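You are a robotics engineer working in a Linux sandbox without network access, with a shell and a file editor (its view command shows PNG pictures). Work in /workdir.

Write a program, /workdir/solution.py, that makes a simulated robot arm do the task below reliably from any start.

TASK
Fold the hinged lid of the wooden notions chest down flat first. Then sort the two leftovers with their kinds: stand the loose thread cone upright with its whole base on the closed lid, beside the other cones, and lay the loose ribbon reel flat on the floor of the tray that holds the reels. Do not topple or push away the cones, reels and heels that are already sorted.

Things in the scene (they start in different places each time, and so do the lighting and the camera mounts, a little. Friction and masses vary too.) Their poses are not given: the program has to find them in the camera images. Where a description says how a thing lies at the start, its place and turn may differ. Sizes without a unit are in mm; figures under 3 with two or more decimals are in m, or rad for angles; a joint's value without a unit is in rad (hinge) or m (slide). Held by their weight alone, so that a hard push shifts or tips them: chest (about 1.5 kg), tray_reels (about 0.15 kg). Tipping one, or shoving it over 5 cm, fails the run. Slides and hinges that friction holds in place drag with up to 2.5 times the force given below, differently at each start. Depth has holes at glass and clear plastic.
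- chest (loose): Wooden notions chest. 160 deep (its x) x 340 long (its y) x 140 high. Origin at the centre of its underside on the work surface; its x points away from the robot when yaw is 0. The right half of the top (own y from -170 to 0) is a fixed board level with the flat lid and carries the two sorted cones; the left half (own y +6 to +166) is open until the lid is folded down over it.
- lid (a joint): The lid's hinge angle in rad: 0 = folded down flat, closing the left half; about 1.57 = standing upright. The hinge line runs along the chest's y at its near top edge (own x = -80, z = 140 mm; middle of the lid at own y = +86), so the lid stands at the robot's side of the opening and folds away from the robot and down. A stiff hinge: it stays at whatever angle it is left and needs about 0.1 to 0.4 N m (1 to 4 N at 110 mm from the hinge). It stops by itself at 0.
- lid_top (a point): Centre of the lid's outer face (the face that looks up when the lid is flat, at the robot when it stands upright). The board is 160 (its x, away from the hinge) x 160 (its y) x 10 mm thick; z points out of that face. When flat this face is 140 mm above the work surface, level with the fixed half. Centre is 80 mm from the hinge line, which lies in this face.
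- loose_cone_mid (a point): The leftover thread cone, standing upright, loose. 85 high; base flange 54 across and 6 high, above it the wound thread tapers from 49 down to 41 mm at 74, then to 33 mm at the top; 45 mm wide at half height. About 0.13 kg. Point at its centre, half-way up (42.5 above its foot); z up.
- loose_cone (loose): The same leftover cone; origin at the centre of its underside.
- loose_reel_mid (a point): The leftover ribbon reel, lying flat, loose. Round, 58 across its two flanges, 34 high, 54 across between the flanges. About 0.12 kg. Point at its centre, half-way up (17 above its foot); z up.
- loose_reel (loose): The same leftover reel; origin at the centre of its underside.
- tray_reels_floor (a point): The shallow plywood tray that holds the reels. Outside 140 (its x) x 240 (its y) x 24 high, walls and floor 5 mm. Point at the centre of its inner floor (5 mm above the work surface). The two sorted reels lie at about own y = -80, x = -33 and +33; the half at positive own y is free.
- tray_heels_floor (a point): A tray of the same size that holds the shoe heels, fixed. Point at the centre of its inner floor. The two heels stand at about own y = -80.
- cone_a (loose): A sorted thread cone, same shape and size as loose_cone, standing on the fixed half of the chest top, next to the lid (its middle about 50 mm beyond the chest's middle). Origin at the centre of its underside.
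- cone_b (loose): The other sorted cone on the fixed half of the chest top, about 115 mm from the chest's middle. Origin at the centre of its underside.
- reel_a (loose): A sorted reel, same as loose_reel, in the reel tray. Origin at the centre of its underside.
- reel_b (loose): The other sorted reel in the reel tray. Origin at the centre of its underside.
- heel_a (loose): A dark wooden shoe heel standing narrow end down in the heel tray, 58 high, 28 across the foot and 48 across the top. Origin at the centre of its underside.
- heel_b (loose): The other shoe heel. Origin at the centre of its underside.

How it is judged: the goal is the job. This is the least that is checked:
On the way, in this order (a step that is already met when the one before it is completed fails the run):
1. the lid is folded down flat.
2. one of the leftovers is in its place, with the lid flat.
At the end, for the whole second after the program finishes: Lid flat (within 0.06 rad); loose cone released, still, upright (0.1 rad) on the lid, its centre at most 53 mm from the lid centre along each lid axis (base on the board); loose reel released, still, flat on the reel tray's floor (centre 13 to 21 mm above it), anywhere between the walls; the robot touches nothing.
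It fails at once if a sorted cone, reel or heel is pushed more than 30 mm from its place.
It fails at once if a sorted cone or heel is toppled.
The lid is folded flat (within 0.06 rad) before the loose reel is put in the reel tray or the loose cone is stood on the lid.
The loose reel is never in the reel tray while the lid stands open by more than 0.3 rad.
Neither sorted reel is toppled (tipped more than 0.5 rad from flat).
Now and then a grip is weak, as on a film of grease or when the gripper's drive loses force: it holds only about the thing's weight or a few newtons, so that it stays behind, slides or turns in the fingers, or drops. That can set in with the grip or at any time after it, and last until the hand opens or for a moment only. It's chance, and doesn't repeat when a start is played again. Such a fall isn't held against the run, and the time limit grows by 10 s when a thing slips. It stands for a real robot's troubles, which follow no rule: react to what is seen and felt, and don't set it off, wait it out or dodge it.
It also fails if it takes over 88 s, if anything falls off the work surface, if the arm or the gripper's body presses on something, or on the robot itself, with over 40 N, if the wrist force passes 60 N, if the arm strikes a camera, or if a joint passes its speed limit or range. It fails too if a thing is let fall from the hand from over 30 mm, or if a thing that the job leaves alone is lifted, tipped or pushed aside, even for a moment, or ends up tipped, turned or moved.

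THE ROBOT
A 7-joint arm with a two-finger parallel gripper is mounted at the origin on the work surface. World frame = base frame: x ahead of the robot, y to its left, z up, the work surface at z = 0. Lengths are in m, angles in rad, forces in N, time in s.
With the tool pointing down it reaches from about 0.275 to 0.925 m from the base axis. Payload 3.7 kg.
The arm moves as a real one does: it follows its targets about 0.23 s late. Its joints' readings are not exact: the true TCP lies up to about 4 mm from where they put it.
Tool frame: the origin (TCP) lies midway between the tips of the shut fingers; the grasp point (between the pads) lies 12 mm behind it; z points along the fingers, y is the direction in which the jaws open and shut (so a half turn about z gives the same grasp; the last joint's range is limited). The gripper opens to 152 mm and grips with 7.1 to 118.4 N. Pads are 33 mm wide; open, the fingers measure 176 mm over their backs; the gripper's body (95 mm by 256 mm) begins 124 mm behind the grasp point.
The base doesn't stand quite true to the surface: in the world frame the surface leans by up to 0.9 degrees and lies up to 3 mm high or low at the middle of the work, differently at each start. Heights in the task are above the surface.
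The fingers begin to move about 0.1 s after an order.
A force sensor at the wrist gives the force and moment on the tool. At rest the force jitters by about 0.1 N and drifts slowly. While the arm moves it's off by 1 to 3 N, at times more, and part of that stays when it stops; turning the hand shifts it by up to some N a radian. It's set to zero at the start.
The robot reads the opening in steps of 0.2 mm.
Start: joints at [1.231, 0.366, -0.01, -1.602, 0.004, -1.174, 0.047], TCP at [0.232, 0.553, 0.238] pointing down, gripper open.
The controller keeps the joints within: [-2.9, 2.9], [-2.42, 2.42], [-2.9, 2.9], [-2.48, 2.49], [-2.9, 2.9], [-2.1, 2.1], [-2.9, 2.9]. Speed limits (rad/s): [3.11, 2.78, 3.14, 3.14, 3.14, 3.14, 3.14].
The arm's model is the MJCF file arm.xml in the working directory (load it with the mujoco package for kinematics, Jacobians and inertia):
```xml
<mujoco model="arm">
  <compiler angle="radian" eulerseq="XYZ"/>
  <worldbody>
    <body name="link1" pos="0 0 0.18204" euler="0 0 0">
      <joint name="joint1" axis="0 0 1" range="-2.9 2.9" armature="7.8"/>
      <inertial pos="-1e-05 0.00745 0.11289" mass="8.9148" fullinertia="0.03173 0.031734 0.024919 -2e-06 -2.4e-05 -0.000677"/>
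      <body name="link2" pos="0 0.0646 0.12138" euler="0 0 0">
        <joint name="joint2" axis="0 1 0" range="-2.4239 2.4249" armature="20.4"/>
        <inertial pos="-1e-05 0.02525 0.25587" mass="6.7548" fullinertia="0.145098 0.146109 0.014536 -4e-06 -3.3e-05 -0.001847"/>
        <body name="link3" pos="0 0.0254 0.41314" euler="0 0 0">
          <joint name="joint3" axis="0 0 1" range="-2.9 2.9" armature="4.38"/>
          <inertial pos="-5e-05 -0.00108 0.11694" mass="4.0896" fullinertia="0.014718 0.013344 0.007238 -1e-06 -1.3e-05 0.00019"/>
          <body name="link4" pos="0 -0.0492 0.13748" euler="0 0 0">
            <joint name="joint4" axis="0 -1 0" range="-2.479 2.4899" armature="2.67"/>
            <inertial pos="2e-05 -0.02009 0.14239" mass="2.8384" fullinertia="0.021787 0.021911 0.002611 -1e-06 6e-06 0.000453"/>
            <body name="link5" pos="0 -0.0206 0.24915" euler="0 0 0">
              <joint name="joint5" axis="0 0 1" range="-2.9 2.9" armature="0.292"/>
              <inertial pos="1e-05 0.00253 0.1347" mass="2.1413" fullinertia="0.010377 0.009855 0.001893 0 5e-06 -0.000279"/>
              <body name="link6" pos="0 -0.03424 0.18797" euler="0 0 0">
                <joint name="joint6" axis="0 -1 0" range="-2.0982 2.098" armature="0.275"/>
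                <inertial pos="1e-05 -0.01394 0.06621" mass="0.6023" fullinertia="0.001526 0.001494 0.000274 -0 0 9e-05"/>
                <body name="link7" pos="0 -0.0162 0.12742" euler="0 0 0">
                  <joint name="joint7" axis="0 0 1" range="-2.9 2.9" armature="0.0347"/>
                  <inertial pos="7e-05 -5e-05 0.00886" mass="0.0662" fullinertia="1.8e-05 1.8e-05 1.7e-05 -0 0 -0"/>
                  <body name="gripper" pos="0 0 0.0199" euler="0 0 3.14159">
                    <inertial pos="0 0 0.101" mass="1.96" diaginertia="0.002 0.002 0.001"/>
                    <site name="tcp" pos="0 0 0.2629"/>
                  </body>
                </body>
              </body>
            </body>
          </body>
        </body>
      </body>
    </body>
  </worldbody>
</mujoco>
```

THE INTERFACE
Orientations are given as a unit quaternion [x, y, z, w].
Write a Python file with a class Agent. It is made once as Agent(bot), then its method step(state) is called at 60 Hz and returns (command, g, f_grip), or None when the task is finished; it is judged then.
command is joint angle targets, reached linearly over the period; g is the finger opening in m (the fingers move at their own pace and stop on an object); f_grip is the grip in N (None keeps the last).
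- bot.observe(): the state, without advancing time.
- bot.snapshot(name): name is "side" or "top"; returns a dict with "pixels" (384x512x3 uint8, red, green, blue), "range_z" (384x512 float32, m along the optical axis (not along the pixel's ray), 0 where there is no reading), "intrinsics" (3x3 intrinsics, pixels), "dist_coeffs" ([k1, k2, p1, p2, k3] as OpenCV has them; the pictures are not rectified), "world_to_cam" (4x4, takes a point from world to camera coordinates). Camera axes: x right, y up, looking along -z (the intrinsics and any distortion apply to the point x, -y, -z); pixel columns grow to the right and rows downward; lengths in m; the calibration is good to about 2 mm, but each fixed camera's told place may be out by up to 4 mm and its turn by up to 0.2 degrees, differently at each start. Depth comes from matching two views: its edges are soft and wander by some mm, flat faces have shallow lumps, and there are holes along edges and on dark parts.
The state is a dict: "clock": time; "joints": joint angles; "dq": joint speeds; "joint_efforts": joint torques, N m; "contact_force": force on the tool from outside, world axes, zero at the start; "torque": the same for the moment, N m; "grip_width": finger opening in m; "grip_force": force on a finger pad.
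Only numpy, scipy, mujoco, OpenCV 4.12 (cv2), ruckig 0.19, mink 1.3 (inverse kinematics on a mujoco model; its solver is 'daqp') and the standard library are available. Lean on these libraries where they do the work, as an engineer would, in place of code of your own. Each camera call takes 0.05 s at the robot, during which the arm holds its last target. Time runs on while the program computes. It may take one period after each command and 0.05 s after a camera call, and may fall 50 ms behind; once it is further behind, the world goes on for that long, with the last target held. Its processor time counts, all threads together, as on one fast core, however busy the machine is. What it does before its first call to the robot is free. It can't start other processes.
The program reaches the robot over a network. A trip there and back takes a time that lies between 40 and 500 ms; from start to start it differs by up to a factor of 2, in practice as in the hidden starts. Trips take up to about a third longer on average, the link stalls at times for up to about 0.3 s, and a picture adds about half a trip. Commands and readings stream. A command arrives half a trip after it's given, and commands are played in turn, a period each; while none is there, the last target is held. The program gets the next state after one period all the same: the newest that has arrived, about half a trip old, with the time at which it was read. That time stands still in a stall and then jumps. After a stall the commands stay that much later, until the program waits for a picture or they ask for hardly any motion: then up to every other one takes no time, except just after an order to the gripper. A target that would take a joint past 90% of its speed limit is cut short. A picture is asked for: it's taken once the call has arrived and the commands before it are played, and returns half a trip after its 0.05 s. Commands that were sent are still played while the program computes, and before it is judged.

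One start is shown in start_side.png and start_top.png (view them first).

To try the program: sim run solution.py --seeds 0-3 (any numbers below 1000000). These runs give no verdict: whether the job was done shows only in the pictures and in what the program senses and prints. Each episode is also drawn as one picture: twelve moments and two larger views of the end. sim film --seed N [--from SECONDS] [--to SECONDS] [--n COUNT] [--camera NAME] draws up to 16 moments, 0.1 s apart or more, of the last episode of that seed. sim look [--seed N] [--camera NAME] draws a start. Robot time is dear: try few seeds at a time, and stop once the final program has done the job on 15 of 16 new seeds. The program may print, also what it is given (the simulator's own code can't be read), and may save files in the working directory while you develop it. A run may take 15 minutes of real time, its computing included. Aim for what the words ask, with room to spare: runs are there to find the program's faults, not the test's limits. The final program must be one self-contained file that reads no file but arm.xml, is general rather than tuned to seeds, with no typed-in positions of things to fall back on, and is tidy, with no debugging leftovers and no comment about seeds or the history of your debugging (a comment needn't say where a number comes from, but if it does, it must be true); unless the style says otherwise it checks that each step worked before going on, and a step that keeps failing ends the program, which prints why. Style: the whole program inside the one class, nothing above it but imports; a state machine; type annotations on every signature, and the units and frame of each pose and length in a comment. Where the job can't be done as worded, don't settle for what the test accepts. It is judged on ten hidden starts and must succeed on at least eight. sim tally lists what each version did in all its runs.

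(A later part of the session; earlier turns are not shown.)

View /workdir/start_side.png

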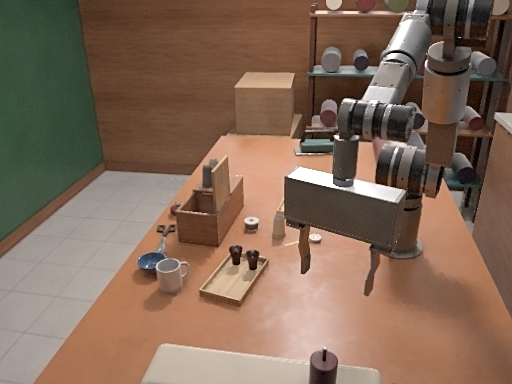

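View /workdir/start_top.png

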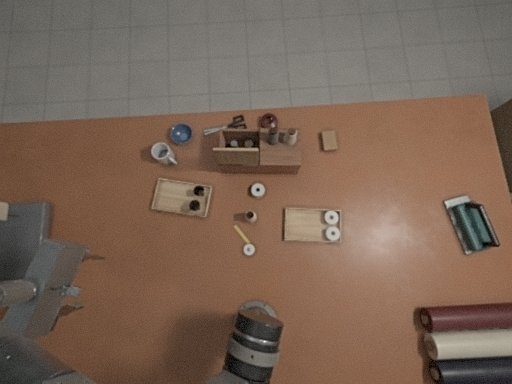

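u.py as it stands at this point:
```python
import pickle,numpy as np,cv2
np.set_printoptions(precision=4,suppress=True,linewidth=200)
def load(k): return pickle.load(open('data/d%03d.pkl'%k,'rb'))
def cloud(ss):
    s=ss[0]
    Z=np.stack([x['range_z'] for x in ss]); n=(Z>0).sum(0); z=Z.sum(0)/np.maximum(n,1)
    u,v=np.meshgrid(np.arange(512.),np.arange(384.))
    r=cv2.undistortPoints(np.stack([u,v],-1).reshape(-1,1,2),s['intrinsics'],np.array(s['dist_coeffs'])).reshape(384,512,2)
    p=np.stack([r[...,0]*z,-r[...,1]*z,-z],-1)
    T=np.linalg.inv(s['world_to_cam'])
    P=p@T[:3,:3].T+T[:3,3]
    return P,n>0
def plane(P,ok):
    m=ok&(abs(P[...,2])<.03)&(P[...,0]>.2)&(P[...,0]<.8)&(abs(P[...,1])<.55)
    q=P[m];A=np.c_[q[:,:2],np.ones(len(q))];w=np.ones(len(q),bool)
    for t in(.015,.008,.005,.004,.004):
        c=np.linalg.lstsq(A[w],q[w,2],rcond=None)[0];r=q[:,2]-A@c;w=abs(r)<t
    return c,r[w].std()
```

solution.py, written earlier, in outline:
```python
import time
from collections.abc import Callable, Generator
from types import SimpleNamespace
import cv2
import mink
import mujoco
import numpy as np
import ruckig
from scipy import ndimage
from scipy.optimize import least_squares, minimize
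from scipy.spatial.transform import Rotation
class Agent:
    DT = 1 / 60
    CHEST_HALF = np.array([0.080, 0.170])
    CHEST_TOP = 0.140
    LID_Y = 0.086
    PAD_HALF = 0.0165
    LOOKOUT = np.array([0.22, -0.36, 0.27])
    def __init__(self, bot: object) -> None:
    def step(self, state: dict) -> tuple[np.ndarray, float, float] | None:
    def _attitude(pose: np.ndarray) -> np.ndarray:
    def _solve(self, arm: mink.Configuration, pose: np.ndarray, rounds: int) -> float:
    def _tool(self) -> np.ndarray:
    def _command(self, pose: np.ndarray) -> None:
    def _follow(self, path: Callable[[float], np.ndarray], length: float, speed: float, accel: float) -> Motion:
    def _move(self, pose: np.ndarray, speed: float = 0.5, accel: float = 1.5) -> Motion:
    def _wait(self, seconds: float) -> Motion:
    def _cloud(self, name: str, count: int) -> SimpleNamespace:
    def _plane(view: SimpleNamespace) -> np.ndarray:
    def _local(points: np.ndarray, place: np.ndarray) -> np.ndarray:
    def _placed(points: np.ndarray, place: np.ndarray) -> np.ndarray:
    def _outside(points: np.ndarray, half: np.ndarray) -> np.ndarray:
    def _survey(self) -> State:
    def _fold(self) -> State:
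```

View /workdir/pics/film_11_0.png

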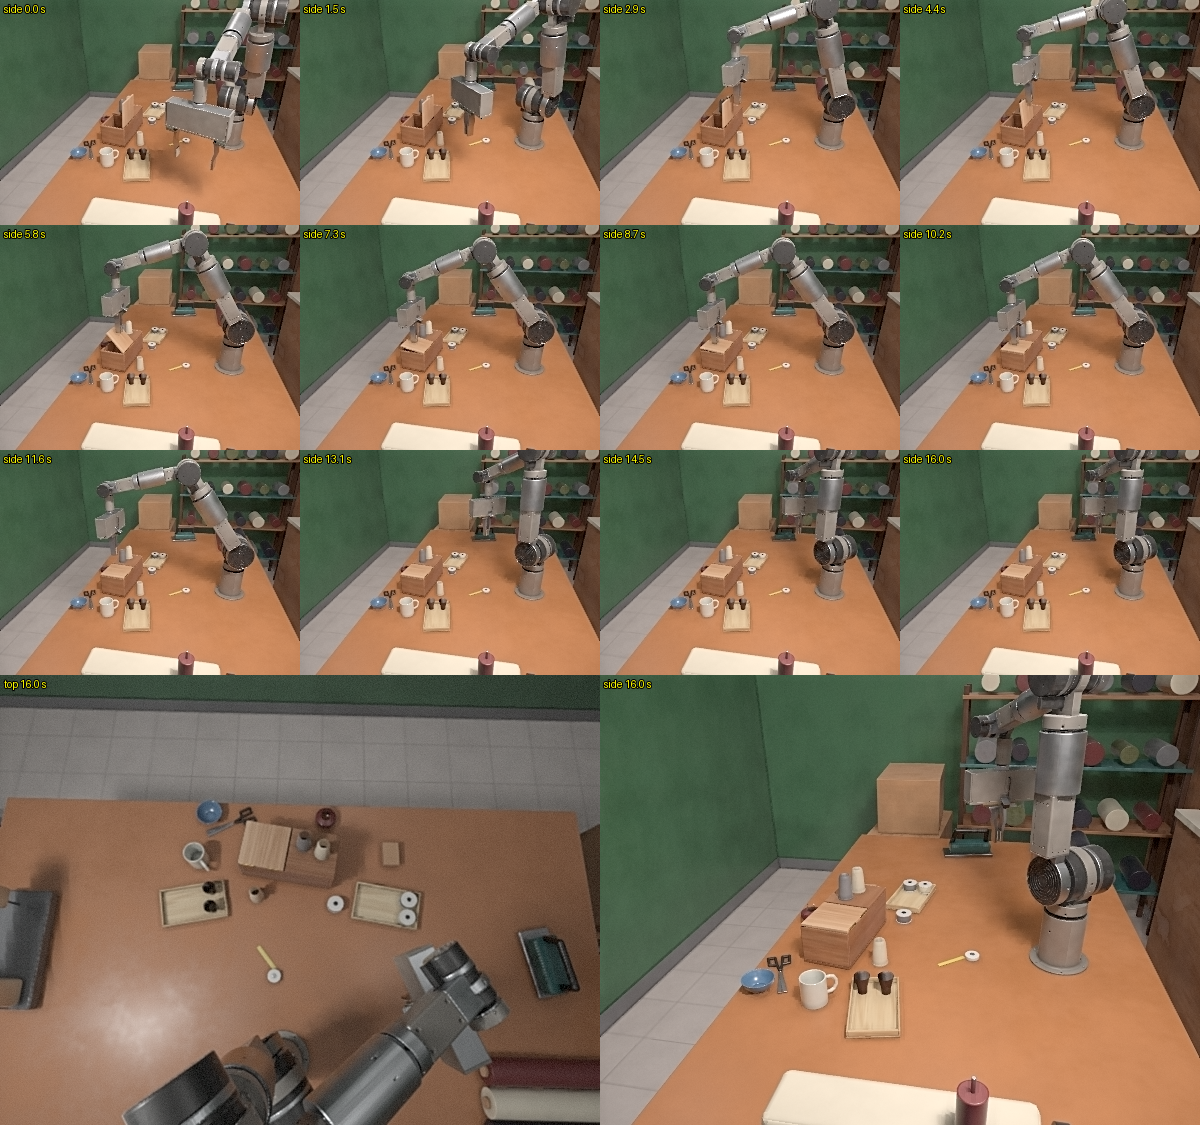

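```bash
cd /workdir; cat > solution.py <<'E'
from collections import Counter, deque
from collections.abc import Callable, Generator
from itertools import pairwise, product
from types import SimpleNamespace

import cv2
import mink
import mujoco
import numpy as np
import ruckig
from scipy import ndimage
from scipy.optimize import least_squares, minimize
from scipy.spatial.transform import Rotation


class Agent:
    """Folds the chest's lid, then puts the loose cone on the lid and the loose reel in its tray.

    States: survey -> fold -> inspect -> pick -> carry -> place -> inspect -> ... -> done.
    Every step is checked in `inspect`, which also finds a dropped thing again, toppled or not.
    Each state is a generator that yields once per control period and returns the next state.

    Units are m, rad, s and N. Unless a comment says otherwise, positions are in the table
    frame: the world frame, tilted and raised so that the work surface is z = 0.
      pose:  [x, y, z, yaw, tilt] of the TCP. At zero angles the tool points down with its jaws
             along y; tilt turns it about the jaw axis and leans the wrist towards the yaw.
      place: [x, y, yaw] of the chest's or a tray's own frame.
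      lie:   [x, y, z, heading, elevation] of a cone's or reel's centre and foot-to-top axis.
    """

    Motion = Generator[None, None, bool]
    State = Generator[None, None, str]

    PERIOD = 1 / 60  # s
    MAX_TRIES = 4  # per step of the job

    # Sizes from the task, m, in each thing's own frame.
    CHEST_HALF = np.array([0.080, 0.170])
    CHEST_TOP = 0.140
    LID_Y = 0.086
    TRAY_HALF = np.array([0.070, 0.120])
    TRAY_RIM = 0.024
    TRAY_BOARD = 0.005
    # levels, radii: outline along the axis; hold: level of the fingertips on the standing thing;
    # hold_lying: level gripped on the toppled thing; slide: how far it can sink before it drops;
    # area (m^2): seen from above, standing and toppled; droop (rad): of the toppled thing's axis.
    SHAPES = {
        "cone": SimpleNamespace(levels=[0, 0.006, 0.007, 0.074, 0.085], radii=[0.027, 0.027, 0.0245, 0.0205, 0.0165],
                                hold=0.040, hold_lying=0.048, slide=0.035, area=(0.0022, 0.0038), droop=0.095),
        "reel": SimpleNamespace(levels=[0, 0.034], radii=[0.029, 0.029],
                                hold=0.011, hold_lying=0.025, slide=0.022, area=(0.0028, 0.0023), droop=0.0),
    }

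    PAD_HALF = 0.0165  # m, tool x
    JAW_PLAY = 0.030  # m, opening beyond a thing's width
    EMPTY_WIDTH = 0.028  # m, opening below which the hand holds nothing
    GRIP = 25.0  # N
    JOINT_SPEED = 2.0  # rad/s
    TRAVEL_Z = 0.30  # m, TCP height that clears everything once the lid is down
    LOOKOUT = np.array([0.19, -0.46, TRAVEL_Z, 0.0, 0.0])  # pose that leaves both cameras a free view

    # Height map of the work area: corner and cell size (m), cells along x and y, layer spacing (m).
    MAP_CORNER = np.array([0.0, -0.72])
    MAP_CELL = 0.004
    MAP_SHAPE = (250, 360)
    MAP_LAYER = 0.01

    def __init__(self, bot: object) -> None:
        self.bot = bot
        model = mujoco.MjModel.from_xml_path("arm.xml")
        self.arm = mink.Configuration(model)  # follows the commands
        self.scratch = mink.Configuration(model)
        self.tool_task = mink.FrameTask("tcp", "site", position_cost=1.0, orientation_cost=0.5)
        self.elbow_task = mink.PostureTask(model, cost=[0, 0, 0.02, 0, 0, 0, 0])
        self.elbow_task.set_target(np.zeros(model.nq))
        self.limits = [mink.ConfigurationLimit(model, min_distance_from_limits=0.05)]

        self.sensed = bot.observe()
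        self.joints = np.array(self.sensed["joints"])  # rad, commanded
        self.opening = float(self.sensed["grip_width"])  # m, commanded
        self.arm.update(self.joints)
        self.pose = np.zeros(5)  # commanded pose
        self.surface = np.eye(4)  # table frame to world frame

        self.rays: dict[str, np.ndarray] = {}  # per pixel, camera frame, at unit depth
        self.chest = np.zeros(3)  # place
        self.lid_angle = 0.0  # rad
        self.trays: list[np.ndarray] = []  # places, the reel tray first
        self.backdrop: np.ndarray | None = None  # m, heights in the top picture without the leftovers
        self.lies: dict[str, np.ndarray] = {}
        self.gaps = np.zeros(0)  # m, per layer and map cell: level distance to the nearest obstacle
        self.plan = SimpleNamespace()
        self.tries: Counter[str] = Counter()

        self.states = {"survey": self._survey, "fold": self._fold, "inspect": self._inspect,
                       "pick": self._pick, "carry": self._carry, "place": self._place}
        self.routine: Agent.State | None = self._survey()

    def step(self, state: dict) -> tuple[np.ndarray, float, float] | None:
        """Advances the state machine by one period; returns joints (rad), opening (m), grip (N)."""
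        self.sensed = state
        while self.routine is not None:
            try:
                next(self.routine)
                return self.joints, self.opening, self.GRIP
            except StopIteration as finished:
                self.routine = None if finished.value == "done" else self.states[finished.value]()
            except RuntimeError as reason:
                self._report(f"giving up: {reason}")
                self.routine = None
        return None

    # ------------------------------------------------------------------ states

    def _survey(self) -> State:
        """Finds the work surface, the chest and the lid's angle from the start pose."""
        views = [self._capture(name, 1) for name in ("top", "side")]
        slope_x, slope_y, offset = np.mean([self._fit_plane(view) for view in views], axis=0)
        self.surface[:3, :3] = Rotation.from_rotvec([slope_y, -slope_x, 0]).as_matrix()
        middle = 0.55 * slope_x  # m, rise out to the middle of the work, where the surface is within 3 mm
        self.surface[2, 3] = np.clip(offset + middle, -0.003, 0.003) - middle
        tool = self._sensed_tool()
        self.pose = np.r_[tool[:3, 3], np.arctan2(tool[0, 1], -tool[1, 1]), 0]

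        top, side = (self._level(view) for view in views)
        self.chest = self._spot_chest(top)
        self._measure_chest(top, side)
        yield
        return "fold"

    def _fold(self) -> State:
        """Pushes the lid over with the fingertips and presses it onto its stop."""
        self._count_try("fold the lid")
        first, last = self.lid_angle + 0.22, 0.10  # rad, lid angles the fingertips sweep through

        def arc(share: float) -> np.ndarray:
            # Spiralling inwards makes the fingers' friction hold the chest down instead of tipping it.
            angle = first + share * (last - first)
            radius = np.interp(angle, [0.6, max(self.lid_angle, 0.7)], [0.120, 0.142])  # m from the hinge
            ahead = radius * np.cos(angle) - self.CHEST_HALF[0] - self.PAD_HALF  # m, chest x
            return np.r_[self._from_place([ahead, self.LID_Y], self.chest),
                         self.CHEST_TOP + radius * np.sin(angle), self.chest[2], 0]

        self.opening = 0.010
        staging = self._at_height(arc(0), self.TRAVEL_Z)
        staging[:2] -= 0.03 * self._axis(self.chest[2], 0)[:2]
        yield from self._move(staging)
        yield from self._move(arc(0), speed=0.25)
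        yield from self._settle()
        pushes = [0.0]  # N, upward force on the tool

        def jammed() -> bool:
            pushes.append(self.sensed["contact_force"][2])
            return np.linalg.norm(self.sensed["contact_force"]) > 20

        if (yield from self._follow(arc, 0.13 * (first - last), 0.06, 0.4, jammed)):
            yield from self._settle()
            if (yield from self._touch_down(self.CHEST_TOP - 0.012, 0.006, np.percentile(pushes, 90) + 4)):
                # The flat lid's height is known, so touching it corrects the cameras' surface height.
                error = self.pose[2] - self.CHEST_TOP
                if abs(error) < 0.008:
                    self.surface[2, 3] += error
                    self.pose[2] -= error
        else:
            yield from self._move(self.pose + 0.03 * np.r_[self._axis(self.chest[2], 2.3), 0, 0], speed=0.1)
        return "inspect"

    def _inspect(self) -> State:
        """Looks at the scene with the arm out of the way and chooses what to do next."""
        yield from self._move(self._at_height(self.pose, self.TRAVEL_Z))
        yield from self._move(self.LOOKOUT, speed=0.65)
        yield from self._settle(0.02)
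        top, side = self._level(self._capture("top", 2)), self._level(self._capture("side", 1))
        self._measure_chest(top, side)
        if self.backdrop is None and self.lid_angle > 0.04:
            return "fold"

        self._locate_trays(top)
        pixels = self._locate_leftovers(top, side)
        pending = [kind for kind in self.SHAPES if not self._is_sorted(kind)]
        if not pending:
            self._report("the lid is flat, the cone stands on it and the reel lies in its tray")
            return "done"
        kind = pending[0]
        self._count_try(f"sort the {kind}")
        self._map_obstacles(top, pixels[kind])
        self.plan = self._plan_transfer(kind)
        return "pick"

    def _pick(self) -> State:
        """Comes down around the thing and grips it."""
        plan = self.plan
        self.opening = plan.opening
        yield from self._move(self._at_height(plan.grasp, self.TRAVEL_Z), speed=0.65)
        yield from self._move(plan.grasp + [0, 0, plan.above, 0, 0])
        yield from self._settle(0.006)
        free = self.sensed["contact_force"][2]
        reached = yield from self._move(plan.grasp, 0.08, 0.5, lambda: self.sensed["contact_force"][2] > free + 8)
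        if reached:
            yield from self._settle()
            yield from self._close()
            plan.width = self.sensed["grip_width"]
            if self.EMPTY_WIDTH < plan.width < plan.opening - 0.012:
                return "carry"
        self._report(f"no good grip on the {plan.kind}")
        yield from self._release()
        return "inspect"

    def _carry(self) -> State:
        """Takes the thing along the planned route while watching that it stays in the hand."""
        for pose in self.plan.route:
            if not (yield from self._move(pose, 0.35, 1.0, self._hand_is_empty)):
                self._report(f"the {self.plan.kind} slipped out of the hand")
                return "inspect"
        return "place"

    def _place(self) -> State:
        """Lowers the thing until it is felt to stand, then lets go."""
        plan = self.plan
        yield from self._move(plan.drop + [0, 0, self._sag() + 0.008, 0, 0], 0.15, 0.8, self._hand_is_empty)
        yield from self._settle()
        free = self.sensed["contact_force"][2]
        landed = yield from self._touch_down(plan.drop[2] - 0.008, 0.008, free + 3, self._hand_is_empty)
        if not landed:
            self._report(f"the {plan.kind} was not felt to land")
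        yield from self._release()
        yield from self._move(self.pose + [0, 0, plan.above, 0, 0], speed=0.2)
        return "inspect"

    def _count_try(self, task: str) -> None:
        self.tries[task] += 1
        if self.tries[task] > self.MAX_TRIES:
            raise RuntimeError(f"failed to {task} in {self.MAX_TRIES} tries")

    def _report(self, text: str) -> None:
        print(f"{self.sensed['clock']:5.1f} s: {text}")

    # ------------------------------------------------------------------ arm and hand

    def _solve(self, arm: mink.Configuration, pose: np.ndarray) -> float:
        """Moves the arm model to a nearby pose; returns the error that is left (m and rad)."""
        target = np.eye(4)
        target[:3, :3], target[:3, 3] = self._attitude(pose), pose[:3]
        self.tool_task.set_target(mink.SE3.from_matrix(self.surface @ target))
        for _ in range(2):
            change = mink.solve_ik(arm, [self.tool_task, self.elbow_task], 1.0, "daqp", 1e-4, limits=self.limits)
            arm.integrate_inplace(change, 1.0)
        return float(np.linalg.norm(self.tool_task.compute_error(arm)))

    def _sensed_tool(self) -> np.ndarray:
        """Tool frame to table frame (4x4, m) from the joint readings."""
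        self.scratch.update(np.array(self.sensed["joints"]))
        return np.linalg.solve(self.surface, self.scratch.get_transform_frame_to_world("tcp", "site").as_matrix())

    def _command(self, pose: np.ndarray) -> Motion:
        """Sends one nearby pose, over more than one period if a joint would be too fast."""
        self.pose = np.array(pose, dtype=float)
        self._solve(self.arm, self.pose)
        periods = int(np.abs(self.arm.q - self.joints).max() / (self.JOINT_SPEED * self.PERIOD)) + 1
        for joints in np.linspace(self.joints, self.arm.q, periods + 1)[1:]:
            self.joints = joints
            yield
        return True

    def _follow(self, path: Callable[[float], np.ndarray], length: float, speed: float, accel: float,
                abort: Callable[[], bool] | None = None) -> Motion:
        """Runs through the poses path(0..1), `length` m long; brakes and returns False on abort."""
        if length < 1e-4:
            return True
        timer, goal, now = ruckig.Ruckig(1, self.PERIOD), ruckig.InputParameter(1), ruckig.OutputParameter(1)
        goal.target_position = [length]
        goal.max_velocity, goal.max_acceleration, goal.max_jerk = [speed], [accel], [8 * accel]
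        aborted, result = False, ruckig.Result.Working
        while result == ruckig.Result.Working:
            if not aborted and abort is not None and abort():
                aborted, goal.control_interface = True, ruckig.ControlInterface.Velocity
            result = timer.update(goal, now)
            now.pass_to_input(goal)
            yield from self._command(path(min(now.new_position[0] / length, 1.0)))
        return not aborted

    def _move(self, pose: np.ndarray, speed: float = 0.5, accel: float = 1.6,
              abort: Callable[[], bool] | None = None) -> Motion:
        """Straight move to a pose; speed in m/s, accel in m/s^2."""
        start, change = self.pose, pose - self.pose
        return (yield from self._follow(lambda share: start + share * change, self._length(change), speed, accel, abort))

    def _settle(self, tolerance: float = 0.002) -> Motion:
        """Waits until the TCP is within `tolerance` (m) of the commanded pose."""
        deadline = self.sensed["clock"] + 1.5
        while np.linalg.norm(self._sensed_tool()[:3, 3] - self.pose[:3]) > tolerance:
            if self.sensed["clock"] > deadline:
                return False
            yield
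        return True

    def _touch_down(self, lowest: float, speed: float, force: float,
                    abort: Callable[[], bool] | None = None) -> Motion:
        """Sinks at `speed` (m/s), at most to z = `lowest` (m), until pushed up with `force` (N)."""
        lead = 0.0033  # m the command may run ahead of the readings, which bounds the force in a stall
        deadline = self.sensed["clock"] + 8
        while self.sensed["clock"] < deadline and not (abort is not None and abort()):
            height = self._sensed_tool()[2, 3]
            if self.sensed["contact_force"][2] > force:
                yield from self._command(self._at_height(self.pose, height))
                return True
            if height < lowest + 0.001:
                break
            goal = max(self.pose[2] - speed * self.PERIOD, height - lead, lowest)
            yield from self._command(self._at_height(self.pose, min(goal, self.pose[2])))
        return False

    def _close(self) -> Motion:
        """Shuts the jaws gently and waits until they have stopped on something."""
        widths: deque[tuple[float, float]] = deque(maxlen=12)  # (s, m)
        deadline = self.sensed["clock"] + 4
        while self.sensed["clock"] < deadline:
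            self.opening = max(self.opening - 0.06 * self.PERIOD, 0.0)
            clock, width = self.sensed["clock"], self.sensed["grip_width"]
            if not widths or clock > widths[-1][0]:
                widths.append((clock, width))
            if self.sensed["grip_force"] > 0.5 and len(widths) == widths.maxlen and widths[0][1] - width < 0.0005:
                self.opening = 0.0
                return True
            if width < self.EMPTY_WIDTH:
                break
            yield
        return False

    def _release(self) -> Motion:
        """Lets the last commands arrive, then opens the jaws and waits until they are open."""
        for _ in range(12):
            yield
        self.opening = self.plan.opening
        deadline = self.sensed["clock"] + 2
        while self.sensed["grip_width"] < self.opening - 0.003:
            if self.sensed["clock"] > deadline:
                raise RuntimeError("the gripper does not open")
            yield
        return True

    def _hand_is_empty(self) -> bool:
        return self.sensed["grip_width"] < self.EMPTY_WIDTH

    def _sag(self) -> float:
        """How far (m) the held thing may hang below where it was gripped."""
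        shape = self.SHAPES[self.plan.kind]
        taper = 2 * (shape.radii[-2] - shape.radii[-3]) / (shape.levels[-3] - shape.levels[-2]) if self.plan.kind == "cone" else 0
        if taper == 0 or self.plan.drop[4] != 0:
            return shape.slide
        return float(np.clip((self.plan.width - self.sensed["grip_width"]) / taper, 0, shape.slide))

    # ------------------------------------------------------------------ planning

    def _plan_transfer(self, kind: str) -> SimpleNamespace:
        """Chooses the roomiest grasp and set-down that the arm can reach, and a route between them."""
        shape, lie = self.SHAPES[kind], self.lies[kind]
        standing = self._is_standing(lie)
        opening = 2 * shape.radii[-2] + self.JAW_PLAY + (0.006 if kind == "cone" else 0)
        hand = self._hand_points(opening)
        level, reach = (shape.hold, 0.0) if standing else (shape.hold_lying, 0.008)  # m along axis, m past it
        held = lie[:3] + (level - shape.levels[-1] / 2) * self._axis(*lie[3:])

        def pose_at(point: np.ndarray, yaw: float, tilt: float) -> np.ndarray:
            pose = np.r_[point, yaw, tilt]
            pose[:3] += reach * self._attitude(pose)[:, 2]
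            return pose

        def rating(pose: np.ndarray) -> float:
            return min(self._clearance(hand, pose[None]), 0.030)

        if standing:
            grasps = [(pose_at(held, yaw, 0), 0.0) for yaw in np.radians(np.arange(-90, 91, 10))]
        else:
            # Gripped across its axis, a toppled thing is stood up by tilting the hand about the jaw axis.
            grasps = []
            for turn, tilt in product(range(-2, 3), np.radians([45, 30, 15, 0, 60])):
                yaw, sign = lie[3] + turn * np.pi, (-1) ** turn
                if abs(yaw) < 2.8:
                    grasps.append((pose_at(held, yaw, sign * tilt), sign * (tilt - np.pi / 2 + lie[4])))

        options = []
        drops: dict[float, list[tuple[np.ndarray, float]]] = {}
        for grasp, tilt in grasps:
            room = rating(grasp)
            if room < 0.004:
                continue
            if tilt not in drops:
                poses = [pose_at(spot + [0, 0, level], yaw, tilt)
                         for spot, yaw in product(self._spots(kind), np.radians(np.arange(-150, 151, 15)))]
                drops[tilt] = [(pose, rating(pose)) for pose in poses]
            for drop, drop_room in drops[tilt]:
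                effort = abs(grasp[3]) + abs(drop[3] - grasp[3]) + 3 * (grasp[4] ** 2 + tilt ** 2)
                if drop_room >= 0.004:
                    options.append((min(room, drop_room) + 0.3 * (room + drop_room) - 0.002 * effort, grasp, drop))

        unreachable = set()
        for _, grasp, drop in sorted(options, key=lambda option: -option[0]):
            approach = [self.pose, self._at_height(grasp, self.TRAVEL_Z), grasp]
            leave = [drop, self._at_height(drop, self.TRAVEL_Z), self.LOOKOUT]
            if unreachable & {id(grasp), id(drop)}:
                continue
            if not self._is_reachable(leave[::-1]):
                unreachable.add(id(drop))
            elif not self._is_reachable(approach):
                unreachable.add(id(grasp))
            else:
                route = self._route(kind, grasp, drop, hand)
                if self._is_reachable(approach + route + leave):
                    return SimpleNamespace(kind=kind, grasp=grasp, route=route, drop=drop, opening=opening,
                                           width=opening, above=shape.levels[-1] - level + 0.025 if standing else 0.06)
        raise RuntimeError(f"no clear and reachable way to move the {kind}")

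    def _spots(self, kind: str) -> list[np.ndarray]:
        """Where the thing's foot may be set down (x, y, z in m)."""
        if kind == "cone":
            return [np.r_[self._from_place([0, self.LID_Y - 0.010], self.chest), self.CHEST_TOP]]
        return [np.r_[self._from_place([0, along], self.trays[0]), self.TRAY_BOARD] for along in (0.035, 0.055)]

    def _route(self, kind: str, grasp: np.ndarray, drop: np.ndarray, hand: np.ndarray) -> list[np.ndarray]:
        """Poses from above the grasp to above the set-down, each leg as low as is safe."""
        shape, lie = self.SHAPES[kind], self.lies[kind]
        ring = [[shape.radii[0] * np.cos(angle), shape.radii[0] * np.sin(angle), end * shape.levels[-1] / 2]
                for angle, end in product(np.arange(0, 6.2, 0.785), (-1, 1))]
        body = Rotation.from_euler("ZY", [lie[3], np.pi / 2 - lie[4]]).apply(ring) + lie[:3]
        load = (body - grasp[:3]) @ self._attitude(grasp)  # m, tool frame
        stops = [grasp, drop]
        if kind == "cone" and lie[2] < self.CHEST_TOP:
            # Climbing in front of the lid keeps the cone away from the sorted ones.
            stops.insert(1, np.r_[self._from_place([-0.16, self.LID_Y], self.chest), 0, drop[3:]])
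        route = []
        for start, end in pairwise(stops):
            leg = np.linspace(start, end, 20)
            for height in np.arange(max(start[2], end[2]) + shape.slide + 0.005, self.TRAVEL_Z + 0.06, 0.01):
                leg[:, 2] = height
                room = min(self._clearance(hand, leg[[0]]), self._clearance(hand, leg[[-1]]))
                if (self._clearance(hand, leg) >= np.clip(room - 0.004, 0.008, 0.020)
                        and self._clearance(load, leg - [0, 0, shape.slide, 0, 0]) >= 0.015):
                    break
            route += [leg[0], leg[-1]]
        return route

    def _is_reachable(self, poses: list[np.ndarray]) -> bool:
        """Whether straight moves through the poses stay clear of joint limits and singularities."""
        self.scratch.update(self.arm.q)
        for start, end in pairwise(poses):
            for pose in np.linspace(start, end, int(self._length(end - start) / 0.03) + 2)[1:]:
                before = self.scratch.q
                error = self._solve(self.scratch, pose)
                joints = self.scratch.q
                if error > 0.003 or np.abs(joints - before).max() > 0.35 or abs(joints[5]) > 1.9:
                    return False
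        return True

    def _hand_points(self, opening: float) -> np.ndarray:
        """Points (m, tool frame) on the fingers, the gripper's body and the wrist."""
        fingers = [(x, side * (opening / 2 + out), -back)
                   for back in np.arange(0, 0.13, 0.015) for out in (0, 0.012 if back < 0.04 else 0.022)
                   for x, side in product((-self.PAD_HALF, 0, self.PAD_HALF), (-1, 1))]
        body = product(np.linspace(-0.048, 0.048, 5), np.linspace(-0.128, 0.128, 11), (-0.120, -0.19, -0.265))
        wrist = product((-0.06, 0.06), (-0.06, 0, 0.06), np.arange(-0.48, -0.27, 0.04))
        return np.array([*fingers, *body, *wrist])

    def _clearance(self, points: np.ndarray, poses: np.ndarray) -> float:
        """Least level distance (m) from points in the tool frame to anything that reaches their height."""
        moved = (points @ self._attitude(poses).transpose(0, 2, 1) + poses[:, None, :3]).reshape(-1, 3)
        if moved[:, 2].min() < 0.002:
            return 0.0
        layer = np.minimum(moved[:, 2] / self.MAP_LAYER, len(self.gaps) - 1).astype(int)
        return float(self.gaps[(layer, *self._cells(moved))].min())

    def _map_obstacles(self, top: SimpleNamespace, ignored: np.ndarray) -> None:
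        """Fills `gaps` from the top view, leaving out the pixels of the thing to be moved."""
        raised = top.valid & ~ignored & (ndimage.median_filter(top.rise, 3) > 0.009)
        points = top.points[raised]
        points[:, 2] += np.where(top.rise[raised] > 0.045, 0.020, 0.005)  # slim tops read too low
        heights = self._height_map(points)
        cells = self.MAP_CORNER + self.MAP_CELL * np.moveaxis(np.indices(self.MAP_SHAPE), 0, -1)
        for tray in self.trays:
            edge = self._outside(self._to_place(cells, tray), self.TRAY_HALF)
            heights[(edge < 0) & (heights < self.TRAY_RIM)] = 0
            heights[(edge < 0) & (edge > -self.TRAY_BOARD) & (heights < self.TRAY_RIM)] = self.TRAY_RIM
        chest = self._outside(self._to_place(cells, self.chest), self.CHEST_HALF) < 0
        heights[chest & (heights < self.CHEST_TOP)] = self.CHEST_TOP + 0.001
        heights[np.linalg.norm(cells, axis=-1) < 0.14] = np.inf  # the robot's own column
        self.gaps = self.MAP_CELL * np.array([cv2.distanceTransform(np.uint8(heights <= level), cv2.DIST_L2, 5)
                                              for level in np.arange(0, 0.305, self.MAP_LAYER)])

    # ------------------------------------------------------------------ vision

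    def _capture(self, name: str, count: int) -> SimpleNamespace:
        """Averages pictures into a colour and a point (m, world frame) per pixel."""
        shots = [self.bot.snapshot(name) for _ in range(count)]
        shot = shots[0]
        intrinsics = np.array(shot["intrinsics"], dtype=float)
        if name not in self.rays:
            pixels = np.dstack(np.indices(shot["range_z"].shape, dtype=float)[::-1])
            flat = cv2.undistortPoints(pixels.reshape(-1, 1, 2), intrinsics, np.array(shot["dist_coeffs"], dtype=float))
            self.rays[name] = np.dstack([flat.reshape(pixels.shape), np.ones(pixels.shape[:2])]) * [1, -1, -1]
        depths = np.array([each["range_z"] for each in shots])
        readings = (depths > 0).sum(axis=0)
        depth = depths.sum(axis=0) / np.maximum(readings, 1)
        camera = np.linalg.inv(shot["world_to_cam"])
        return SimpleNamespace(points=(self.rays[name] * depth[..., None]) @ camera[:3, :3].T + camera[:3, 3],
                               valid=readings > 0, colour=shot["pixels"], area=(depth / intrinsics[0, 0]) ** 2)

    @staticmethod
    def _fit_plane(view: SimpleNamespace) -> np.ndarray:
        """The work surface as z = a x + b y + c (m) in the frame of the view's points."""
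        points = view.points[::2, ::2][view.valid[::2, ::2]]
        points = points[(np.abs(points - [0.5, 0, 0]) < [0.3, 0.55, 0.03]).all(axis=1)]
        basis, kept = np.c_[points[:, :2], np.ones(len(points))], np.ones(len(points), dtype=bool)
        for band in (0.015, 0.008, 0.005, 0.004, 0.004):
            plane = np.linalg.lstsq(basis[kept], points[kept, 2], rcond=None)[0]
            kept = np.abs(points[:, 2] - basis @ plane) < band
        return plane

    def _level(self, view: SimpleNamespace) -> SimpleNamespace:
        """Takes a view to the table frame, crops it to the work area and masks the arm."""
        view.points = (view.points - self.surface[:3, 3]) @ self.surface[:3, :3]
        plane = self._fit_plane(view)
        view.points[..., 2] -= view.points[..., :2] @ plane[:2] + plane[2]
        x, y, z = np.moveaxis(view.points, -1, 0)
        arm = view.valid & ((z > 0.34) | ((z > 0.2) & (np.hypot(x - self.pose[0], y - self.pose[1]) < 0.16)))
        view.valid &= cv2.dilate(np.uint8(arm), np.ones((9, 9), np.uint8)) == 0
        view.valid &= (np.hypot(x, y) > 0.22) & (x > 0.12) & (x < 0.98) & (np.abs(y) < 0.70) & (z > -0.02)
        return view

    def _spot_chest(self, top: SimpleNamespace) -> np.ndarray:
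        """Rough place of the chest: the rectangle around the largest patch at its height."""
        height = top.points[..., 2]
        labels, _ = ndimage.label(top.valid & (height > self.CHEST_TOP - 0.03))
        flat = (labels > 0) & (np.abs(height - self.CHEST_TOP) < 0.010)
        if flat.sum() < 300:
            raise RuntimeError("the chest is not in view")
        outline = top.points[flat & (labels == np.bincount(labels[flat]).argmax())][:, :2]
        centre, size, degrees = cv2.minAreaRect(outline.astype(np.float32))
        yaw = np.radians(degrees) + (np.pi / 2 if size[0] > size[1] else 0)
        return np.r_[centre, (yaw + np.pi / 2) % np.pi - np.pi / 2]

    def _measure_chest(self, top: SimpleNamespace, side: SimpleNamespace) -> None:
        """Refines the chest's place on the walls in view and measures the lid's angle."""
        points = np.vstack([view.points[view.valid & (view.points[..., 2] > 0.02)] for view in (top, side)])
        guess = self.chest
        own = self._to_place(points, guess)
        facing = (own[:, 0] < 0.02 - self.CHEST_HALF[0]) | (own[:, 1] > self.CHEST_HALF[1] - 0.015)
        walls = points[facing & (self._outside(own, self.CHEST_HALF) < 0.02) & (points[:, 2] < self.CHEST_TOP - 0.02)]
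        self.chest = least_squares(
            lambda place: np.r_[self._outside(self._to_place(walls, place), self.CHEST_HALF), (place - guess) * [0.3, 0.3, 0.03]],
            guess, loss="cauchy", f_scale=0.003).x

        points = top.points[top.valid]
        own = self._to_place(points, self.chest)
        ahead, up = own[:, 0] + self.CHEST_HALF[0], points[:, 2] - self.CHEST_TOP  # m from the hinge
        lid = (np.abs(own[:, 1] - self.LID_Y) < 0.055) & (np.abs(np.hypot(ahead, up) - 0.11) < 0.03) & (up > -0.01)
        if lid.sum() < 20:
            raise RuntimeError("the lid is not in view")
        self.lid_angle = float(np.median(np.arctan2(up[lid], ahead[lid])))

    def _locate_trays(self, top: SimpleNamespace) -> None:
        """Finds or follows both trays by their rims; gives the view each pixel's rise over its support."""
        relief = self._height_map(top.points[top.valid])
        relief = ndimage.gaussian_filter(np.where(relief > 0.05, 0, np.minimum(relief, 0.014)), 0.8)
        if not self.trays:
            self.trays = self._spot_trays(relief, top)
        rim, beyond = self._outline(self.TRAY_HALF - self.TRAY_BOARD / 2), self._outline(self.TRAY_HALF + 0.014)

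        def misfit(place: np.ndarray) -> float:
            on, off = (ndimage.map_coordinates(relief, ((self._from_place(line, place) - self.MAP_CORNER) / self.MAP_CELL).T, order=1)
                       for line in (rim, beyond))
            return 0.5 * off.mean() - on.mean()

        steps = np.vstack([np.zeros(3), np.diag([0.004, 0.004, 0.03])])
        self.trays = [minimize(misfit, tray, method="Nelder-Mead", options={"initial_simplex": tray + steps, "xatol": 5e-4}).x
                      for tray in self.trays]
        top.rise = np.zeros(top.valid.shape)
        top.rise[top.valid] = top.points[top.valid, 2] - self._support(top.points[top.valid], 0.012)

    def _spot_trays(self, relief: np.ndarray, top: SimpleNamespace) -> list[np.ndarray]:
        """Rough places of the reel tray, its free half at positive y, and of the heel tray."""
        offsets = self.MAP_CELL * (np.moveaxis(np.indices((81, 81)), 0, -1) - 40)
        yaws, matches = np.radians(np.arange(-90, 90, 4)), []
        for yaw in yaws:
            edge = self._outside(self._to_place(offsets, np.array([0, 0, yaw])), self.TRAY_HALF)
            rim, beyond = np.abs(edge + 0.002) < 0.004, np.abs(edge - 0.016) < 0.004
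            matches.append(cv2.filter2D(relief.astype(np.float32), -1, np.float32(rim / rim.sum() - beyond / beyond.sum())))
        matches = np.array(matches)
        points, colours = top.points[top.valid], top.colour[top.valid]
        found = []
        for _ in range(2):
            turn, row, column = np.unravel_index(matches.argmax(), matches.shape)
            if matches[turn, row, column] < 0.003:
                raise RuntimeError("the trays are not in view")
            matches[:, max(row - 30, 0):row + 30, max(column - 30, 0):column + 30] = 0
            tray = np.r_[self.MAP_CORNER + self.MAP_CELL * np.array([row, column]), yaws[turn]]
            own = self._to_place(points, tray)
            contents = (self._outside(own, self.TRAY_HALF) < 0) & (points[:, 2] > self.TRAY_RIM + 0.004)
            tray[2] += np.pi if own[contents, 1].sum() > 0 else 0
            found.append((colours[contents].sum(), tray))  # the reels are broad and pale, the heels dark
        return [tray for _, tray in sorted(found, key=lambda entry: -float(entry[0]))]

    def _support(self, points: np.ndarray, margin: float = 0.0) -> np.ndarray:
        """Height (m) of the table, tray floor or chest top (widened by `margin`, m) at the points."""
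        height = np.zeros(points.shape[:-1])
        for tray in self.trays:
            height = np.where(self._outside(self._to_place(points, tray), self.TRAY_HALF) < 0, self.TRAY_BOARD, height)
        return np.where(self._outside(self._to_place(points, self.chest), self.CHEST_HALF) < margin, self.CHEST_TOP, height)

    def _locate_leftovers(self, top: SimpleNamespace, side: SimpleNamespace) -> dict[str, np.ndarray]:
        """Updates `lies`; returns each leftover's pixels in the top view.

        At first they are sought among all that stands on the bare table, later among what differs
        from that first picture, which tells them from the sorted ones wherever they are.
        """
        height = np.where(top.valid, top.points[..., 2], 0)
        raised = top.rise > 0.016
        if self.backdrop is None:
            raised[raised] = self._support(top.points[raised], 0.012) == 0
            raised &= top.rise > 0.020
        else:
            raised &= height > self.backdrop + 0.012
        raised = ndimage.binary_opening(ndimage.binary_fill_holes(ndimage.binary_closing(raised)), iterations=2)

        pixels = {}
        for kind in ("reel", "cone"):
            labels, count = ndimage.label(raised)
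            blobs = [labels == index + 1 for index in range(count)]
            if kind == "reel" and kind in self.lies:  # a fallen cone may have joined the reel's blob
                blobs.append(raised & (np.linalg.norm(top.points[..., :2] - self.lies[kind][:2], axis=-1) < 0.033))
            fits = [(*self._fit_shape(kind, blob, top, side), blob) for blob in blobs]
            score, lie, blob = max(fits, key=lambda fit: fit[0], default=(0.0, None, None))
            if score < 0.2:
                raise RuntimeError(f"the loose {kind} is not in view")
            self.lies[kind], pixels[kind] = lie, ndimage.binary_dilation(blob, iterations=4)
            raised &= ~ndimage.binary_dilation(blob)
        if self.backdrop is None:
            self.backdrop = np.where(pixels["cone"] | pixels["reel"], 0, ndimage.maximum_filter(height, 3))
        return pixels

    def _fit_shape(self, kind: str, blob: np.ndarray, top: SimpleNamespace, side: SimpleNamespace) -> tuple[float, np.ndarray]:
        """Fits the shape, standing and toppled, to a blob; returns the best score (0..1) and lie."""
        shape, best = self.SHAPES[kind], (0.0, np.zeros(5))
        above = top.points[blob & top.valid & (top.rise > 0.016)]
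        area = blob.sum() * np.median(top.area[blob]) if len(above) > 30 else 0
        if not 0.5 * min(shape.area) < area < 1.7 * max(shape.area):
            return best
        centre = top.points[blob & top.valid][:, :2].mean(axis=0)
        floor = float(self._support(centre))
        beside = side.points[side.valid & (side.points[..., 2] > floor + 0.010)]
        beside = beside[(np.abs(beside[:, :2] - centre) < 0.06).all(axis=1) & (beside[:, 2] < floor + 0.1)]
        beside = beside[np.linalg.norm(beside[:, None, :2] - above[::3, :2], axis=-1).min(axis=1) < 0.015]
        points = np.vstack([above, beside])
        # The cameras disagree by a few mm, which the fit shares out between them.
        share = np.r_[np.full(len(above), -0.5), np.full(len(beside), 0.5)][:, None] * [1, 1, 0]
        half = shape.levels[-1] / 2

        def distances(state: np.ndarray) -> np.ndarray:
            offsets, axis = points + share * state[[5, 6, 6]] - state[:3], self._axis(*state[3:5])
            along = offsets @ axis
            radial = np.linalg.norm(offsets - along[:, None] * axis, axis=1)
            return np.maximum(radial - np.interp(along + half, shape.levels, shape.radii), np.abs(along) - half)

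        spread = np.linalg.svd(above[:, :2] - centre, full_matrices=False)[2][0 if kind == "cone" else 1]
        heading = np.arctan2(spread[1], spread[0])
        starts = [(np.r_[centre, floor + half, 0, np.pi / 2, 0, 0], shape.area[0])]
        if self.backdrop is not None:
            resting = floor + shape.radii[0] - half * shape.droop
            starts += [(np.r_[centre, resting, heading + turn, -shape.droop, 0, 0], shape.area[1]) for turn in (0, np.pi)]
        for start, expected in starts:
            stiffness = np.array([0, 0, 8, 5, 5, 1, 1] if self._is_standing(start) else [0, 0, 4, 0, 0.15, 1, 1])

            def residuals(state: np.ndarray) -> np.ndarray:
                return np.r_[0.004 * np.tanh(distances(state) / 0.004), stiffness * (state - start)]

            state = least_squares(residuals, start, x_scale=[1, 1, 1, 20, 20, 1, 1], max_nfev=20, ftol=1e-3).x
            score = np.exp(-(distances(state) / 0.004) ** 2).mean() * np.exp(-np.log(area / expected) ** 2 * 2)
            if self._is_standing(start):
                state[2:5] = start[2:5]
                if kind == "reel":  # its flanges are white, unlike other things of its size
                    colour = np.median(top.colour[blob], axis=0)
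                    score *= (colour.min() / max(colour.max(), 1)) ** 2
            best = max(best, (float(score), state[:5]), key=lambda fit: fit[0])
        return best

    def _is_sorted(self, kind: str) -> bool:
        """Whether the thing stands well inside its place."""
        lie = self.lies[kind]
        if kind == "cone":
            inside = self._outside(self._to_place(lie, self.chest) - [0, self.LID_Y], np.full(2, 0.044)) < 0
        else:
            room = self.TRAY_HALF - self.TRAY_BOARD - self.SHAPES[kind].radii[0]
            inside = self._outside(self._to_place(lie, self.trays[0]), room) < 0
        return bool(inside) and self._is_standing(lie)

    # ------------------------------------------------------------------ geometry

    @staticmethod
    def _attitude(poses: np.ndarray) -> np.ndarray:
        """Tool axes as columns, for one pose or a stack of them."""
        return Rotation.from_euler("ZY", poses[..., 3:5]).as_matrix() * [1, -1, -1]

    @staticmethod
    def _axis(heading: float, elevation: float) -> np.ndarray:
        return np.array([np.cos(heading) * np.cos(elevation), np.sin(heading) * np.cos(elevation), np.sin(elevation)])

    @staticmethod
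    def _is_standing(lie: np.ndarray) -> bool:
        return bool(lie[4] > 1.2)

    @staticmethod
    def _at_height(pose: np.ndarray, height: float) -> np.ndarray:
        return np.r_[pose[:2], height, pose[3:]]

    @staticmethod
    def _length(change: np.ndarray) -> float:
        """Size (m) of a change of pose, its angles weighed by lever arms."""
        return float(np.linalg.norm(change * [1, 1, 1, 0.25, 0.4]))

    @staticmethod
    def _to_place(points: np.ndarray, place: np.ndarray) -> np.ndarray:
        """x, y (m) from the table frame to a place's own frame."""
        cos, sin = np.cos(place[2]), np.sin(place[2])
        return (points[..., :2] - place[:2]) @ np.array([[cos, -sin], [sin, cos]])

    @staticmethod
    def _from_place(points: np.ndarray | list[float], place: np.ndarray) -> np.ndarray:
        """x, y (m) from a place's own frame to the table frame."""
        cos, sin = np.cos(place[2]), np.sin(place[2])
        return np.asarray(points) @ np.array([[cos, sin], [-sin, cos]]) + place[:2]

    @staticmethod
    def _outside(points: np.ndarray, half: np.ndarray) -> np.ndarray:
        """How far (m) points lie outside a centred rectangle; negative inside."""
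        return np.maximum(np.abs(points[..., 0]) - half[0], np.abs(points[..., 1]) - half[1])

    @staticmethod
    def _outline(half: np.ndarray) -> np.ndarray:
        """Points (m) along a centred rectangle."""
        corners = half * np.array([[1, 1], [-1, 1], [-1, -1], [1, -1], [1, 1]])
        return np.vstack([np.linspace(start, end, 40) for start, end in pairwise(corners)])

    def _cells(self, points: np.ndarray) -> tuple[np.ndarray, np.ndarray]:
        index = np.rint((points[:, :2] - self.MAP_CORNER) / self.MAP_CELL).astype(int)
        return tuple(np.clip(index, 0, np.array(self.MAP_SHAPE) - 1).T)

    def _height_map(self, points: np.ndarray) -> np.ndarray:
        """The highest z (m) over each map cell, with the gaps between pixels closed."""
        heights = np.zeros(self.MAP_SHAPE)
        np.maximum.at(heights, self._cells(points), points[:, 2])
        return ndimage.grey_closing(heights, 2)
E
cat > off.py <<'E'
import sys,time,pickle,importlib
from u import *
from solution import Agent
class Bot:
    def __init__(s,d): s.d=d; s.i=0
    def observe(s): return s.d['s']
    def snapshot(s,n): s.i+=1; return s.d[n][s.i%len(s.d[n])]
def proj(a,s,P):
    W=np.atleast_2d(P)@a.surface[:3,:3].T+a.surface[:3,3]
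    C=(W@s['world_to_cam'][:3,:3].T+s['world_to_cam'][:3,3])*[1,-1,-1]
    return cv2.projectPoints(C,np.zeros(3),np.zeros(3),s['intrinsics'],np.array(s['dist_coeffs']))[0].reshape(-1,2)
from scipy.spatial.transform import Rotation
def draw(a,s,crop,f=3):
    im=cv2.resize(s['pixels'][...,::-1],None,fx=f,fy=f,interpolation=cv2.INTER_CUBIC)
    def pl(P,c): cv2.polylines(im,[np.int32((proj(a,s,P)+.5)*f)],True,c,1)
    o=a._from_place(a._outline(a.CHEST_HALF),a.chest);pl(np.c_[o,np.full(len(o),.14)],(0,255,0))
    for t,c in zip(a.trays,((0,255,0),(0,0,255))):
        o=a._from_place(a._outline(a.TRAY_HALF),t);pl(np.c_[o,np.full(len(o),.024)],c)
    if a.trays: pl(np.array(a._spots('reel')),(255,0,0))
    for k,l in a.lies.items():
        sh=a.SHAPES[k];R=Rotation.from_euler('ZY',[l[3],np.pi/2-l[4]]);t=np.linspace(0,6.28,30)
        for i,c in((0,(255,0,0)),(-1,(0,0,255))):
            pl(R.apply(np.c_[sh.radii[i]*np.cos(t),sh.radii[i]*np.sin(t),0*t+sh.levels[i]-sh.levels[-1]/2])+l[:3],c)
    return im[crop[0]*f:crop[1]*f,crop[2]*f:crop[3]*f]
def spy(a):
    f=a._fit_shape
    def g(k,b,t,s):
        r=f(k,b,t,s)
        if r[0]>0.02: print('     ',k,'%.2f'%r[0],r[1],'area %.0f'%(b.sum()*np.median(t.area[b])*1e6))
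        return r
    a._fit_shape=g
if __name__=='__main__':
  ims=[]
  for k in range(8):
    d=load(k);a=Agent(Bot(d));spy(a);t0=time.time();next(a.routine);t1=time.time()
    top,side=a._level(a._capture('top',2)),a._level(a._capture('side',1));a._measure_chest(top,side);t2=time.time()
    a._locate_trays(top);t3=time.time();px=a._locate_leftovers(top,side);t4=time.time()
    print(k,a.chest,a.lid_angle,a.trays)
    for p in np.linspace(a.pose,[.5,0,.3,0,0],60): a._solve(a.arm,p)
    for p in np.linspace(p,a.LOOKOUT,60): a._solve(a.arm,p)
    a.pose=a.LOOKOUT;t5=time.time()
    L=a._to_place(top.points,a.chest);top.valid&=~((top.points[...,2]>.145)&(L[...,1]>-.015))
    for kind in('cone','reel'):
        a._map_obstacles(top,px[kind]);p=a._plan_transfer(kind);h=a._hand_points(p.opening)
        print('  ',kind,p.grasp,p.drop,[round(r[2],3) for r in p.route],a._clearance(h,p.grasp[None]),a._clearance(h,p.drop[None]))
    print('   times',np.diff([t0,t1,t2,t3,t4,t5,time.time()]))
    ims.append(draw(a,d['top'][0],(100,270,100,410)))
  cv2.imwrite('h.png',np.vstack([np.hstack(ims[i:i+2]) for i in range(0,8,2)]))
E
OMP_NUM_THREADS=1 python off.py
```

View /workdir/h.png

```text
      reel 0.17 [0.8559 0.2846 0.017  0.     1.5708] area 2381
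      reel 0.58 [0.4922 0.0446 0.017  0.     1.5708] area 2253
      reel 0.10 [ 0.5221 -0.1888  0.017   0.      1.5708] area 1967
      cone 0.25 [0.8574 0.2789 0.0425 0.     1.5708] area 2381
      cone 0.04 [ 0.8859 -0.0728  0.0425  0.      1.5708] area 4856
      cone 0.05 [ 0.7459 -0.3708  0.0425  0.      1.5708] area 5076
      cone 0.51 [ 0.524  -0.1834  0.0425  0.      1.5708] area 1967
0 [ 0.6656  0.0822 -0.1245] 1.406742314344977 [array([ 0.4971, -0.4592,  0.0716]), array([ 0.5399,  0.4746, -0.4095])]
   cone [ 0.524  -0.1834  0.04    0.      0.    ] [0.675  0.1576 0.18   0.     0.    ] [np.float64(0.13), np.float64(0.13), np.float64(0.23), np.float64(0.23)] 0.046362802386283875 0.052000001072883606
   reel [0.4922 0.0446 0.011  0.     0.    ] [ 0.4946 -0.4243  0.016   0.      0.    ] [np.float64(0.133), np.float64(0.133)] 0.02800000086426735 0.024000000208616257
   times [0.3431 0.1184 0.467  0.2315 0.1068 0.4731]
      reel 0.11 [ 0.8267 -0.1376  0.017   0.      1.5708] area 4463
      reel 0.09 [0.5416 0.2159 0.017  0.     1.5708] area 2349
      reel 0.49 [ 0.4619 -0.0207  0.017   0.      1.5708] area 2092
      cone 0.10 [ 0.8291 -0.1356  0.0425  0.      1.5708] area 4463
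      cone 0.06 [ 0.7792 -0.3612  0.0425  0.      1.5708] area 4945
      cone 0.60 [0.5401 0.2171 0.0425 0.     1.5708] area 2349
1 [ 0.6244 -0.015   0.0271] 1.5575797183510218 [array([0.3971, 0.3659, 0.2366]), array([ 0.4363, -0.3454,  0.0026])]
   cone [ 0.5401  0.2171  0.04   -0.8727  0.    ] [ 0.6223  0.061   0.18   -0.7854  0.    ] [np.float64(0.23), np.float64(0.23), np.float64(0.23), np.float64(0.23)] 0.03357519954442978 0.052000001072883606
   reel [ 0.4619 -0.0207  0.011   0.      0.    ] [0.3889 0.4    0.016  0.2618 0.    ] [np.float64(0.083), np.float64(0.083)] 0.036000002175569534 0.024000000208616257
   times [0.2691 0.1137 0.4423 0.2173 0.1064 0.4883]
      reel 0.08 [ 0.8552 -0.0779  0.017   0.      1.5708] area 4353
      reel 0.08 [ 0.7674 -0.377   0.017   0.      1.5708] area 4653
      reel 0.46 [ 0.4692 -0.1597  0.017   0.      1.5708] area 2288
      cone 0.10 [ 0.8604 -0.0766  0.0425  0.      1.5708] area 4353
      cone 0.07 [ 0.7666 -0.3779  0.0425  0.      1.5708] area 4653
Traceback (most recent call last):
  File "/workdir/off.py", line 37, in <module>
    a._locate_trays(top);t3=time.time();px=a._locate_leftovers(top,side);t4=time.time()
                                           ~~~~~~~~~~~~~~~~~~~^^^^^^^^^^
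  File "/workdir/solution.py", line 633, in _locate_leftovers
    raise RuntimeError(f"the loose {kind} is not in view")
RuntimeError: the loose cone is not in view
```

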